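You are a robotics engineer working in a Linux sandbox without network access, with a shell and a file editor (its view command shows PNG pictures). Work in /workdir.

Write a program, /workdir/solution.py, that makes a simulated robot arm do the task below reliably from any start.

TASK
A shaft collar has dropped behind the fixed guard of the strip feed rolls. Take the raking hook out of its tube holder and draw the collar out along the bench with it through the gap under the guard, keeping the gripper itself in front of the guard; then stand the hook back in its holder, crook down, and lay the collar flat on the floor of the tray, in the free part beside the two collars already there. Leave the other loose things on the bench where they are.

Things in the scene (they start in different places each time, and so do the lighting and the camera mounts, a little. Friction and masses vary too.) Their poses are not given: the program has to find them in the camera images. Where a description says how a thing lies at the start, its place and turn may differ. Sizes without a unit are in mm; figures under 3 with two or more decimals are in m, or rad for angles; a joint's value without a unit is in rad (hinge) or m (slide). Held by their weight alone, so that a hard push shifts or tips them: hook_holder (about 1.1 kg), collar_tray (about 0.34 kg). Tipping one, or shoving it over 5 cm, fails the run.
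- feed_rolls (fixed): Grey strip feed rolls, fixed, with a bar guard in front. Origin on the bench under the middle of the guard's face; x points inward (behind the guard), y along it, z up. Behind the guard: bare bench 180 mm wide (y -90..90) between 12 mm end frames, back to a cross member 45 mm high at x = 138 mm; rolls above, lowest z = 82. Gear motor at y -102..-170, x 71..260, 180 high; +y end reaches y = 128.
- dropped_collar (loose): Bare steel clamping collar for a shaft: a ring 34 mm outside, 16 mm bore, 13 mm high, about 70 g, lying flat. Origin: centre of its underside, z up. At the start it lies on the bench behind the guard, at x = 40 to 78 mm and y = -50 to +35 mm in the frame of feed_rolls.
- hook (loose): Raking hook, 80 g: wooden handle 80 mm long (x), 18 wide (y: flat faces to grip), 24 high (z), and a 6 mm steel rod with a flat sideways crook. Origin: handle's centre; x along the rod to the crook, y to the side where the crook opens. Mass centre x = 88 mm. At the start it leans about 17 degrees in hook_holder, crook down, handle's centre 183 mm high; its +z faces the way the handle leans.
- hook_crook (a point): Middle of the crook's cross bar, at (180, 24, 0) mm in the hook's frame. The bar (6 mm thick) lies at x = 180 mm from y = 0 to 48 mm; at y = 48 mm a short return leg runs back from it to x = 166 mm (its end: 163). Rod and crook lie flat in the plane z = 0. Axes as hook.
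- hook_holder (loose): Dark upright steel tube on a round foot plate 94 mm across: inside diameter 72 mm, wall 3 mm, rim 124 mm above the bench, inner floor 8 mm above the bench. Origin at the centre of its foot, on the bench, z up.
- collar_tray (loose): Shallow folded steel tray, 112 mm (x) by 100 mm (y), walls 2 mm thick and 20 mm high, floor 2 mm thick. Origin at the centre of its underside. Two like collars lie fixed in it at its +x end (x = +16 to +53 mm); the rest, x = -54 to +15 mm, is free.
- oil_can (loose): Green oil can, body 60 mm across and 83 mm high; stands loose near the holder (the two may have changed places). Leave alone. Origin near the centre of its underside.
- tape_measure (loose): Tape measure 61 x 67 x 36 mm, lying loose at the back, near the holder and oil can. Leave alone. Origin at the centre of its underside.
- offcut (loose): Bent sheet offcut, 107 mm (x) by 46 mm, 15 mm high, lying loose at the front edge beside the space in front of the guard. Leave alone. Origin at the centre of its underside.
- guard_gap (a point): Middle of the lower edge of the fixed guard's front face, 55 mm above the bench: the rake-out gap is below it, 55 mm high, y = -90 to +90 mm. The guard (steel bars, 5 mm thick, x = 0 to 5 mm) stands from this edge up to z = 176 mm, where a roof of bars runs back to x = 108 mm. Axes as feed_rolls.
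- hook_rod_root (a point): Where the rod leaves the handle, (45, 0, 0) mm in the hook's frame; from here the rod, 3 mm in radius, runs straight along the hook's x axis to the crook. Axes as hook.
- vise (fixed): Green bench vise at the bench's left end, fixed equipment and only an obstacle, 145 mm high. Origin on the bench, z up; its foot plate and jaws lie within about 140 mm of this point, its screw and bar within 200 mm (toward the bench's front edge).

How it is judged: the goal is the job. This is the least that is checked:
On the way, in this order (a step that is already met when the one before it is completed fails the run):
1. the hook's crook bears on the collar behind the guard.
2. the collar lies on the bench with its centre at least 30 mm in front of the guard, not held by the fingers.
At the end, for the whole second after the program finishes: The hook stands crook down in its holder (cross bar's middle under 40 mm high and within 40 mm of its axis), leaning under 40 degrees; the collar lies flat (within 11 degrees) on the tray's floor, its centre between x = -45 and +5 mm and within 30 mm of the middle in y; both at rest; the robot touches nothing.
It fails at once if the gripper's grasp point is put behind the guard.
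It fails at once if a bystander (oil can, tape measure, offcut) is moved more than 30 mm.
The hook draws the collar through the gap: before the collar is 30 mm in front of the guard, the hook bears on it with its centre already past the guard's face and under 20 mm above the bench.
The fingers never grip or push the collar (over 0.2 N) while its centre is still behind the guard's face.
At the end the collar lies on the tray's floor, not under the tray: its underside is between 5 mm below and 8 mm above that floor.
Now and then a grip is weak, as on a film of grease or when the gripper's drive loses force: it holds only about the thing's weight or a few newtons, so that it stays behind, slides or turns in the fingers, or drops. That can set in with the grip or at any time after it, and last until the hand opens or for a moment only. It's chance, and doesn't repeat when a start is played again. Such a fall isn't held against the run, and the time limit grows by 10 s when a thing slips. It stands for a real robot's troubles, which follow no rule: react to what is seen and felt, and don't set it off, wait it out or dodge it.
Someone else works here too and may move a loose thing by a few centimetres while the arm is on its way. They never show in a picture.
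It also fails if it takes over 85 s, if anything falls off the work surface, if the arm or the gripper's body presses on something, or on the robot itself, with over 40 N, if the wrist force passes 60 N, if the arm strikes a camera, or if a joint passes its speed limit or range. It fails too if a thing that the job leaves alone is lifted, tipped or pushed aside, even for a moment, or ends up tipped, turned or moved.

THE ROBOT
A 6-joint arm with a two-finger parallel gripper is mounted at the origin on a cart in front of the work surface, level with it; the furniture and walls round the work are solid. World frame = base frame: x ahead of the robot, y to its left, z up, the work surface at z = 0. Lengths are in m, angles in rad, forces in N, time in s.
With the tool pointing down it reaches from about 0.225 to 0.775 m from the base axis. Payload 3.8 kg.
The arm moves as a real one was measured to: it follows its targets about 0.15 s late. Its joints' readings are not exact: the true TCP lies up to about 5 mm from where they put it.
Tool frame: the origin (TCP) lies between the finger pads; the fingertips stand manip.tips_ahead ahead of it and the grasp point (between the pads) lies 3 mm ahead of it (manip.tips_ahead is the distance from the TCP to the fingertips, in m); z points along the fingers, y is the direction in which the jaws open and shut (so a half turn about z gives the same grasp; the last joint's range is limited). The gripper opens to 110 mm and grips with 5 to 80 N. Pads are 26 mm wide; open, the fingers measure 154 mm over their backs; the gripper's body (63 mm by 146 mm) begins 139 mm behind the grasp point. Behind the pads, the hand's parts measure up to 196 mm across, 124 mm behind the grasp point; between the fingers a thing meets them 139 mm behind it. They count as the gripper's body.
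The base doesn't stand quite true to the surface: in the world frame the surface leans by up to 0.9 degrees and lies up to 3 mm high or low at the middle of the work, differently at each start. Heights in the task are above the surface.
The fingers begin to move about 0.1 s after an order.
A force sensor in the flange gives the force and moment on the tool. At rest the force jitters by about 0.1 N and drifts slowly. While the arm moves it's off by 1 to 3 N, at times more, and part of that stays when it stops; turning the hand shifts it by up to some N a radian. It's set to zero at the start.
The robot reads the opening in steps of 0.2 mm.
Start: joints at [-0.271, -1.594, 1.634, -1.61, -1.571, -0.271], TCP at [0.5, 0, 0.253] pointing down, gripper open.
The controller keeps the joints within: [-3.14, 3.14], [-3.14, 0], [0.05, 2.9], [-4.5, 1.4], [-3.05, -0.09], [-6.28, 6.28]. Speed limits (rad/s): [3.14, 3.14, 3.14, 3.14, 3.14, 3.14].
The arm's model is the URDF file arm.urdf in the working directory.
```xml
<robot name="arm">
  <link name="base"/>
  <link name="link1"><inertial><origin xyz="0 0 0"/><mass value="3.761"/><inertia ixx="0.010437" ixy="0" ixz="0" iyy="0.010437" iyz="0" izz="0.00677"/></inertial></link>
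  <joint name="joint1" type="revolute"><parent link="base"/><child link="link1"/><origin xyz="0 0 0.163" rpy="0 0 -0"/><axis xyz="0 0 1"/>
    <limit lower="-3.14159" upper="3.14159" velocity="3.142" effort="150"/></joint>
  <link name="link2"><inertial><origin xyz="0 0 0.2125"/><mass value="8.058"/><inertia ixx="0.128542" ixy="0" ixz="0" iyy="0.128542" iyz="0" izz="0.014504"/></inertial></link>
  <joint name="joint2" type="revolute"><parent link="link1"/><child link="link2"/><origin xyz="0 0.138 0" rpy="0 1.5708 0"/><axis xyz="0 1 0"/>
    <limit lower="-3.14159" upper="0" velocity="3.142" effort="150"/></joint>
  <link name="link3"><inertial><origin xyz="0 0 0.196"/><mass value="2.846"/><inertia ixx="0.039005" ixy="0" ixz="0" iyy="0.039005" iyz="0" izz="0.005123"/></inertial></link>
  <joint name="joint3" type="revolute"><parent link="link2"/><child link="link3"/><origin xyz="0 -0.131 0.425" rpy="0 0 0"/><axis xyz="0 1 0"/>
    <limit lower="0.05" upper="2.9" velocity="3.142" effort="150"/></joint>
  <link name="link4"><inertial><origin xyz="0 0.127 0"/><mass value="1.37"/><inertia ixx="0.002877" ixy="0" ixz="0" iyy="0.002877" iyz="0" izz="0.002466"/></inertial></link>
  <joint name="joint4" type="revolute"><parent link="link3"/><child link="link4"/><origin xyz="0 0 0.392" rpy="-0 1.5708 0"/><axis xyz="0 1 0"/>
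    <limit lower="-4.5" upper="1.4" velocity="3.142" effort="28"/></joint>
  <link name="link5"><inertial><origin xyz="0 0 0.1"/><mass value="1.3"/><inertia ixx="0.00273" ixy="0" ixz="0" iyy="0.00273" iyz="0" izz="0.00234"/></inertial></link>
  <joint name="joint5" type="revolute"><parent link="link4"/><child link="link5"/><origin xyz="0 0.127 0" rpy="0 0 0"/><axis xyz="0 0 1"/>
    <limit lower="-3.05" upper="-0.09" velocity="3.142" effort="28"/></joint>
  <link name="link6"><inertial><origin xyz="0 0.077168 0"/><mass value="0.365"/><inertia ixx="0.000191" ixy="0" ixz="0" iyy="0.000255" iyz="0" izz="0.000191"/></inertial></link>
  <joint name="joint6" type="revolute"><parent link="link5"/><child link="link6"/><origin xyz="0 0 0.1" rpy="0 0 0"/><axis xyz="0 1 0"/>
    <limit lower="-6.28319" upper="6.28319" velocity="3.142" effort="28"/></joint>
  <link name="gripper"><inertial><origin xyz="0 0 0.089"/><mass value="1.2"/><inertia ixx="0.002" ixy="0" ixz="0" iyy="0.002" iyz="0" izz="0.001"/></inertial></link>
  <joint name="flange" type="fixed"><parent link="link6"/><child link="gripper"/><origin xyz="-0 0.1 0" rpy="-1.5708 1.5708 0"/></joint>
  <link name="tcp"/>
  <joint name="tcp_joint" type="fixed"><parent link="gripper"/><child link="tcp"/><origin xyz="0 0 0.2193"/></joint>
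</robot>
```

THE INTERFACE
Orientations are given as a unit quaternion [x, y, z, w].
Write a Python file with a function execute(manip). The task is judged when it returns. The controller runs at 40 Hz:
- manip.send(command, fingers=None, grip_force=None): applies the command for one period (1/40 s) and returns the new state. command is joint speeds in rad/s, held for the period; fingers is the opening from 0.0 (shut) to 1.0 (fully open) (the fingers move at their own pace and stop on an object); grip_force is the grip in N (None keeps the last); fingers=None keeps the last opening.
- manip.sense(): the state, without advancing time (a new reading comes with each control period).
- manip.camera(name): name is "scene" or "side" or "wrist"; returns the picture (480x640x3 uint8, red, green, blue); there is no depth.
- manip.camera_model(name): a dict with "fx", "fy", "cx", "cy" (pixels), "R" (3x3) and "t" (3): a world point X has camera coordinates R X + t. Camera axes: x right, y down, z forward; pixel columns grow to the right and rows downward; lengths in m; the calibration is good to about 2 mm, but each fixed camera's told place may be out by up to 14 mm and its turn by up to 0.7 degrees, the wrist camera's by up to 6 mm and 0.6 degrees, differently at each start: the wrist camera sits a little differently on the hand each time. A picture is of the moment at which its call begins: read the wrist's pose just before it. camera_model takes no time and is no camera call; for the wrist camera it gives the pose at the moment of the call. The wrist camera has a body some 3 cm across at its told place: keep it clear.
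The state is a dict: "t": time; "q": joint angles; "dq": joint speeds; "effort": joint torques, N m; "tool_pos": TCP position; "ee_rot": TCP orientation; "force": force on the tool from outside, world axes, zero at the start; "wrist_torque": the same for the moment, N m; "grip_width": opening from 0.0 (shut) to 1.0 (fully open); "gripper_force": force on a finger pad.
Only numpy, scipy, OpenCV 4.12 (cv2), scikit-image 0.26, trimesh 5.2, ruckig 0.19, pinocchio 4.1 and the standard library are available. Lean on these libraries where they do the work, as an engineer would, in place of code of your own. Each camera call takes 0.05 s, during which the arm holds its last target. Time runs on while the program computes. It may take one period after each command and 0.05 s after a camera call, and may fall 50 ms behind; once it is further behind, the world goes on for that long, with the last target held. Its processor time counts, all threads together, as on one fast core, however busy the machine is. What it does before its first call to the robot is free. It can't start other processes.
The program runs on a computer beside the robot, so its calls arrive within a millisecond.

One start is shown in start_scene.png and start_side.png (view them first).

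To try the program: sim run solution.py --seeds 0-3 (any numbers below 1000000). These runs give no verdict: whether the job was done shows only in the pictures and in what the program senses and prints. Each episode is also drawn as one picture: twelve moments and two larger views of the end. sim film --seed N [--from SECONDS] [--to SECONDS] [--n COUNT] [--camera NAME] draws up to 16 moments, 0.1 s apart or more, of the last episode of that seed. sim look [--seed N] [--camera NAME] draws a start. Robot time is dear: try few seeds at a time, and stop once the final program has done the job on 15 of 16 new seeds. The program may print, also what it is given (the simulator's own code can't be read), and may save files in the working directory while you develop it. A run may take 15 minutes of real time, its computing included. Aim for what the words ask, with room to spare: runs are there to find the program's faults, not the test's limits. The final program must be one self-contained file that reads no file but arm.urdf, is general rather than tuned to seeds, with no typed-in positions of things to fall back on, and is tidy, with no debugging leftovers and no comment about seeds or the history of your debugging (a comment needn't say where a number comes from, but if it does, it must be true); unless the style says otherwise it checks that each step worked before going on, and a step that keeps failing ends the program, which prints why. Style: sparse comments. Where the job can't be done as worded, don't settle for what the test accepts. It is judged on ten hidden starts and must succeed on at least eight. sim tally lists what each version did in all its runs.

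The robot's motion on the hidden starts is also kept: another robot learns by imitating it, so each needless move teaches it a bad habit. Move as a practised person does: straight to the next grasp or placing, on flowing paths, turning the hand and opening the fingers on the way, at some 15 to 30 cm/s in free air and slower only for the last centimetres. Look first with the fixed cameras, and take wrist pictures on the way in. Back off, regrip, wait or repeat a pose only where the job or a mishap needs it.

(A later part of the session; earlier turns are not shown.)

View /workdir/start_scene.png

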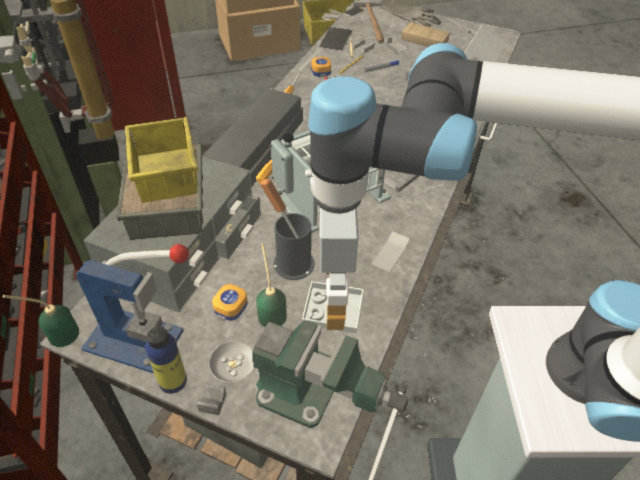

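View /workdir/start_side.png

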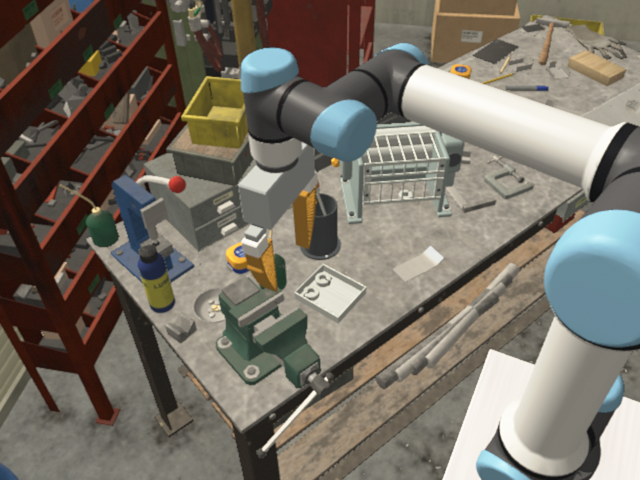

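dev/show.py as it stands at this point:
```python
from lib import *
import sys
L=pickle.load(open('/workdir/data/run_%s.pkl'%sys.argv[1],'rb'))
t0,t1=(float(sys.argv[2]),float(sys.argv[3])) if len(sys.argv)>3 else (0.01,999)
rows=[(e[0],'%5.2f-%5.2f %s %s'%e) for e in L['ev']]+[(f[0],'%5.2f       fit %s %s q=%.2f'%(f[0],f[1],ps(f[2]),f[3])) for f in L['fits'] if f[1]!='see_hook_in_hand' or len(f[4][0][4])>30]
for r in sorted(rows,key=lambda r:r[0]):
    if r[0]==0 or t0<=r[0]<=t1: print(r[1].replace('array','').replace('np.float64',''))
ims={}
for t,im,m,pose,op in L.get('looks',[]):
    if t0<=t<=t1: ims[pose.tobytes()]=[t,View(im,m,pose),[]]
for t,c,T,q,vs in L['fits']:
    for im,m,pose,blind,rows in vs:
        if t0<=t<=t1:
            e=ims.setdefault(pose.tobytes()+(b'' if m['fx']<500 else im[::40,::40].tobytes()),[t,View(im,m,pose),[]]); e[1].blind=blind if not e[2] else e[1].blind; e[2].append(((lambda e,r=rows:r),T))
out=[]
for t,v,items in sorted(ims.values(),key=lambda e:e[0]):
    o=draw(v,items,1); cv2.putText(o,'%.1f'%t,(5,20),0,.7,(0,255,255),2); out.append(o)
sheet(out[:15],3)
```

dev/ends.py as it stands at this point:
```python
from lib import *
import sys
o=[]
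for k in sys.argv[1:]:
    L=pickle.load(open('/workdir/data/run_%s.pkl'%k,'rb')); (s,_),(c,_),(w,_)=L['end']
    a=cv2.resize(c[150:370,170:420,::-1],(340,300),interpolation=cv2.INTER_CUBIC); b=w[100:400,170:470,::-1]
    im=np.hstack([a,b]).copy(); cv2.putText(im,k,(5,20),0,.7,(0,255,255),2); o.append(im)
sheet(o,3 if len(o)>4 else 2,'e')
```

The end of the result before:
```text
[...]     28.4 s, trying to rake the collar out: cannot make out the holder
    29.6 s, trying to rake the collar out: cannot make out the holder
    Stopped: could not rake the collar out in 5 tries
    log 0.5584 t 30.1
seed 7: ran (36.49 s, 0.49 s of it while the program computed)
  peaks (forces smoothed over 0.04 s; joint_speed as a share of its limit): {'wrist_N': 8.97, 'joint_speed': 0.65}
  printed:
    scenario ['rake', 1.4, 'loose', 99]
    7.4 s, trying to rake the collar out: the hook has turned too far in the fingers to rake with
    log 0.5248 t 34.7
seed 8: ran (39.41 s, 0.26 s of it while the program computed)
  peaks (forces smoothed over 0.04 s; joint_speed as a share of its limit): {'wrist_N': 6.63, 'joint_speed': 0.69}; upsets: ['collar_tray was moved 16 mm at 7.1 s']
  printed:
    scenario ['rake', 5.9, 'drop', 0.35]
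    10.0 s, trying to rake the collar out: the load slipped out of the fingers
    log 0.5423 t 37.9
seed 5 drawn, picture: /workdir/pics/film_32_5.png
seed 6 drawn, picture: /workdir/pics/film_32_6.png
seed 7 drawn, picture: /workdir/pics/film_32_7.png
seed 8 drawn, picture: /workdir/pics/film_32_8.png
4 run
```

```bash
cd /workdir/dev; python show.py 0.5584 6.5 31 | cut -c1-150; cp ../pics/z.png ../pics/z2.png;  python show.py 0.5527 20 40 | cut -c1-150;  python ends.py 0.5527 0.5584 0.5248 0.5423
```

View /workdir/pics/z2.png

View /workdir/pics/z.png

View /workdir/pics/e.png

```text
 0.00- 0.00 move (([ 665., -288.,  261.]), ([122., -12.,  -6.]), (0.0))
 0.00- 1.00 survey None
 0.00       fit calibrate_wrist (   2    1 -5.8   -0) q=1.00
 0.00       fit find_holder ( 645 -253 -0.1    0) q=0.89
 0.00       fit find_standing_hook ( 667 -309 173.6  133) q=0.98
 7.38-11.15 find_loose_hook None
 7.38-11.25 recover_hook None
 7.70- 7.70 move (([ 371., -104.,  259.]), ([-59.,  40.,  -0.]), (0.0))
 7.70- 7.70 move (([ 371., -104.,  270.]), ([-59.,  40.,  -0.]), (0.0))
 8.97       fit find_holder ( 632 -260  1.0    0) q=0.91
 9.38       fit find_standing_hook ( 614 -206 175.1  -46) q=0.02
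10.22       fit find_lying_hook ( 421 -114 31.1  -48) q=0.63
10.72       fit find_lying_hook ( 422 -115 23.9  -48) q=0.56
11.15-11.25 find_collar_at_guard None
11.15       fit find_lying_hook ( 471 -146 14.4  -12) q=0.17
11.25-11.28 travel 465
11.25-13.25 take_hook EXC Mishap('the hook is not where it was')
11.25       fit find_collar ( 482 -344  0.8  -71) q=0.28
11.28-11.28 move (([386., -91., 106.]), ([-53.,  28., -10.]), ([0., 0., 0.]))
12.15-12.15 move (([411., -93.,  79.]), ([-44.,  27.,   8.]), (0.0))
12.15       fit find_lying_hook ( 424 -116 15.6  -48) q=0.72
13.25       fit find_lying_hook ( 423 -114 14.0  -49) q=0.48
13.70-17.80 find_loose_hook None
13.70-17.90 recover_hook None
13.72-13.72 move (([395., -65., 140.]), ([-44.,  27.,   8.]), (0.0))
13.72-13.72 move (([395., -65., 270.]), ([-44.,  27.,   8.]), (0.0))
15.55       fit find_holder ( 632 -260  0.9    0) q=0.91
16.07       fit find_standing_hook ( 657 -291 187.1   88) q=0.05
16.88       fit find_lying_hook ( 422 -112 33.2  -49) q=0.61
17.30       fit find_lying_hook ( 422 -115 26.9  -48) q=0.58
17.80-17.90 find_collar_at_guard None
17.80       fit find_lying_hook ( 451 -127 36.4  -14) q=0.14
17.90-17.90 move (([391., -88., 108.]), ([-52.,  27.,  -6.]), ([0., 0., 0.]))
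17.90-17.90 travel 718
17.90-21.27 take_hook None
17.90       fit find_collar ( 445 -369  0.8  -71) q=0.56
18.80-18.80 move (([405., -98.,  77.]), ([-47.,  28.,   0.]), (0.0))
18.80       fit find_lying_hook ( 422 -117 14.2  -47) q=0.56
19.68-19.68 move (([ 424., -118.,   28.]), ([-47.,  28.,  -0.]), (0.0))
19.68       fit find_lying_hook ( 424 -118 13.7  -47) q=0.57
21.00-21.27 grip 16.13266968325792
21.27-21.27 move (([ 424., -118.,   45.]), ([-47.,  28.,  -0.]), (0.0))
21.27-21.27 move (([ 438., -133.,  126.]), ([-47.,   6.,   0.]), (0.0))
21.27-21.27 move (([ 468., -165.,  194.]), ([-47., -16.,   0.]), (0.0))
21.27-21.27 lift_crook_clear None
21.27-21.32 plan_rake ((-0.06, (0.010000000000000009), 0), (0.08726646259971647))
21.27-23.00 rake EXC Mishap('the hook has turned out of sight in the fingers')
21.32-21.38 travel 900
21.38-21.38 move (([ 416., -138.,  220.]), ([-66.,  19.,   0.]), ([-10.,  28.,   0.]))
22.85-23.00 see_hook_in_hand EXC Mishap('the hook has turned out of sight in the fingers')
22.85       fit see_hook_in_hand ( 457 -154 180.8  -49) q=0.25
23.45-23.62 see_hook_in_hand EXC Mishap('the hook has turned out of sight in the fingers')
23.45-26.88 measure_held_hook None
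23.45-27.02 recover_hook None
23.45       fit see_hook_in_hand ( 436 -123 190.7  -54) q=0.22
23.62-23.62 move (([ 442., -130.,  340.]), ([-53.,  -5.,   0.]), (0.0))
23.62-23.62 move (([ 422., -174.,  341.]), ([ 19., -20.,   0.]), (0.0))
26.88-27.02 find_collar_at_guard None
27.02-28.45 stow_hook EXC Mishap('cannot make out the holder')
27.02       fit find_collar ( 498 -392  0.8  -71) q=1.00
27.05-27.05 move (([ 613., -246.,  332.]), ([ 66., -63.,  -2.]), ([0., 0., 0.]))
27.05-27.05 travel 1075
27.77       fit find_holder ( 578 -313  0.0    0) q=0.29
27.80       fit see_flat ( 522 -155  4.3  -23) q=0.82
27.85       fit see_flat ( 516 -153  4.4  -23) q=0.32
28.45       fit find_holder ( 683 -316  0.6    0) q=0.13
28.90-28.98 see_hook_in_hand (([ 5.7, -0.1,  1.8]), (62.2), ([-153. ,  -27.7,   85.7]))
28.90-28.98 measure_held_hook None
28.90-29.07 recover_hook None
28.98-29.07 find_collar_at_guard None
28.98       fit see_hook_in_hand ( 612 -250 335.9 -114) q=0.89
29.07-29.10 travel 1112
29.07-29.60 stow_hook EXC Mishap('cannot make out the holder')
29.07       fit find_collar ( 545 -278  0.8  -71) q=0.22
29.10-29.10 move (([ 613., -246.,  332.]), ([ 69., -62.,  -2.]), ([0., 0., 0.]))
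29.35       fit find_holder ( 578 -227  0.9    0) q=0.00
29.35       fit see_flat ( 522 -154  4.3  -23) q=0.00
29.40       fit see_flat ( 470 -206  4.3  -47) q=0.00
29.60       fit find_holder ( 634 -285  1.0    0) q=0.07
 0.00- 0.00 move (([ 633., -158.,  265.]), ([117., -18.,  -7.]), (0.0))
 0.00- 0.98 survey None
 0.00       fit calibrate_wrist (   2   -6 -0.4    0) q=0.98
 0.00       fit find_holder ( 622 -137 -0.3    0) q=0.81
 0.00       fit find_standing_hook ( 636 -188 180.6  132) q=0.98
20.16-20.43 grip 27.62443438914027
20.43-20.43 move (([ 423., -304.,   69.]), ([-36.,   7.,  -0.]), (0.0))
20.43-20.43 move (([ 442., -112.,   83.]), ([-15.,   7.,   0.]), ([0., 0., 0.]))
20.43-20.43 travel 841
20.43-21.56 lay_collar EXC Mishap('the load slipped out of the fingers')
22.01-23.28 recover_collar None
22.31-22.31 move (([ 440., -137.,  110.]), ([-18.,   7.,  -0.]), (0.0))
23.13       fit see_flat ( 461 -117  1.1  -15) q=0.74
23.23       fit see_flat ( 461 -117  1.5  -15) q=0.73
23.26       fit see_collar ( 440 -137  3.3  -15) q=0.00
23.28-25.88 take_collar EXC Mishap('missed the collar')
23.28-25.88 put_collar_away EXC Mishap('missed the collar')
23.28       fit find_collar ( 488 -157  3.3  -15) q=0.47
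23.33-23.33 move (([ 487., -155.,  128.]), ([-66.,   7.,   0.]), ([0., 0., 0.]))
23.33-23.33 travel 939
23.33-23.33 move (([ 487., -155.,   58.]), ([-66.,   7.,   0.]), (0.0))
24.61       fit see_collar ( 491 -159  3.1  -15) q=0.39
24.68       fit find_collar ( 489 -149  3.1  -15) q=1.00
24.73-24.73 move (([ 488., -146.,   28.]), ([-66.,   7.,   0.]), (0.0))
25.48-25.48 halt [ 488.5 -146.5   39.5]
25.48-25.88 grip 0.44199095022624435
26.13-27.63 recover_collar None
26.43-26.43 move (([ 489., -146.,  110.]), ([-66.,   7.,  -0.]), (0.0))
27.46       fit see_flat ( 460 -118  1.0  -15) q=0.20
27.58       fit see_flat ( 470 -120  3.0   -6) q=0.86
27.58       fit see_collar ( 485 -153  5.0   -6) q=0.16
27.63-28.72 take_collar EXC Mishap('the collar is not where it was')
27.63-28.72 put_collar_away EXC Mishap('the collar is not where it was')
27.63       fit find_collar ( 507 -155  5.0   -6) q=0.45
27.66-27.71 travel 1093
27.71-27.71 move (([ 506., -153.,  130.]), ([-66.,   7.,   0.]), ([ 0.,  0., 25.]))
27.71-27.71 move (([ 506., -153.,   60.]), ([-66.,   7.,   0.]), (0.0))
28.56       fit see_collar ( 508 -155  5.0   -6) q=0.48
28.72       fit find_collar ( 506 -158  5.0   -6) q=0.40
29.17-31.74 recover_collar None
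29.34-29.34 move (([ 506., -153.,  110.]), ([-66.,   7.,   0.]), (0.0))
30.22       fit see_flat ( 470 -121  3.3   -6) q=0.86
30.22       fit see_collar ( 508 -156  5.4   -6) q=0.46
30.37-30.37 move (([ 506., -153.,  250.]), ([-66.,   7.,   0.]), (0.0))
30.37       fit find_collar ( 506 -159  5.4   -6) q=0.36
31.62       fit see_flat ( 470 -122  4.5   -6) q=0.89
31.69       fit see_collar ( 507 -156  6.5   -6) q=0.44
31.74-34.52 take_collar None
31.74-38.54 put_collar_away None
31.74       fit find_collar ( 433 -269  6.5   -6) q=1.00
31.77-31.77 move (([ 431., -267.,  131.]), ([-36.,   7.,   0.]), ([0., 0., 0.]))
31.77-31.77 travel 1264
31.77-31.77 move (([ 431., -267.,   61.]), ([-36.,   7.,   0.]), (0.0))
33.04-33.04 move (([ 426., -268.,   24.]), ([-26.,   7.,   0.]), (0.0))
33.04       fit see_collar ( 429 -269 -1.1  -66) q=1.00
34.24-34.52 grip 27.62443438914027
34.52-34.52 move (([ 426., -268.,   69.]), ([-26.,   7.,   0.]), (0.0))
34.52-34.52 move (([ 448., -119.,   86.]), ([-6.,  7.,  0.]), ([0., 0., 0.]))
34.52-34.52 travel 1382
34.52-38.54 lay_collar None
35.67-35.67 move (([ 447., -118.,   36.]), ([-6.,  7.,  0.]), (0.0))
35.67-35.67 move (([ 447., -118.,   27.]), ([-6.,  7.,  0.]), (0.0))
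35.67       fit see_flat ( 469 -120  4.3   -6) q=0.89
37.32-37.32 halt [ 446.7 -118.    27.6]
37.52-37.52 move (([ 447., -118.,  108.]), ([-6.,  7., -0.]), (0.0))
38.44       fit see_collar ( 450 -119  6.2   -6) q=0.73
38.54       fit find_collar ( 450 -119  6.2   -6) q=0.71
```

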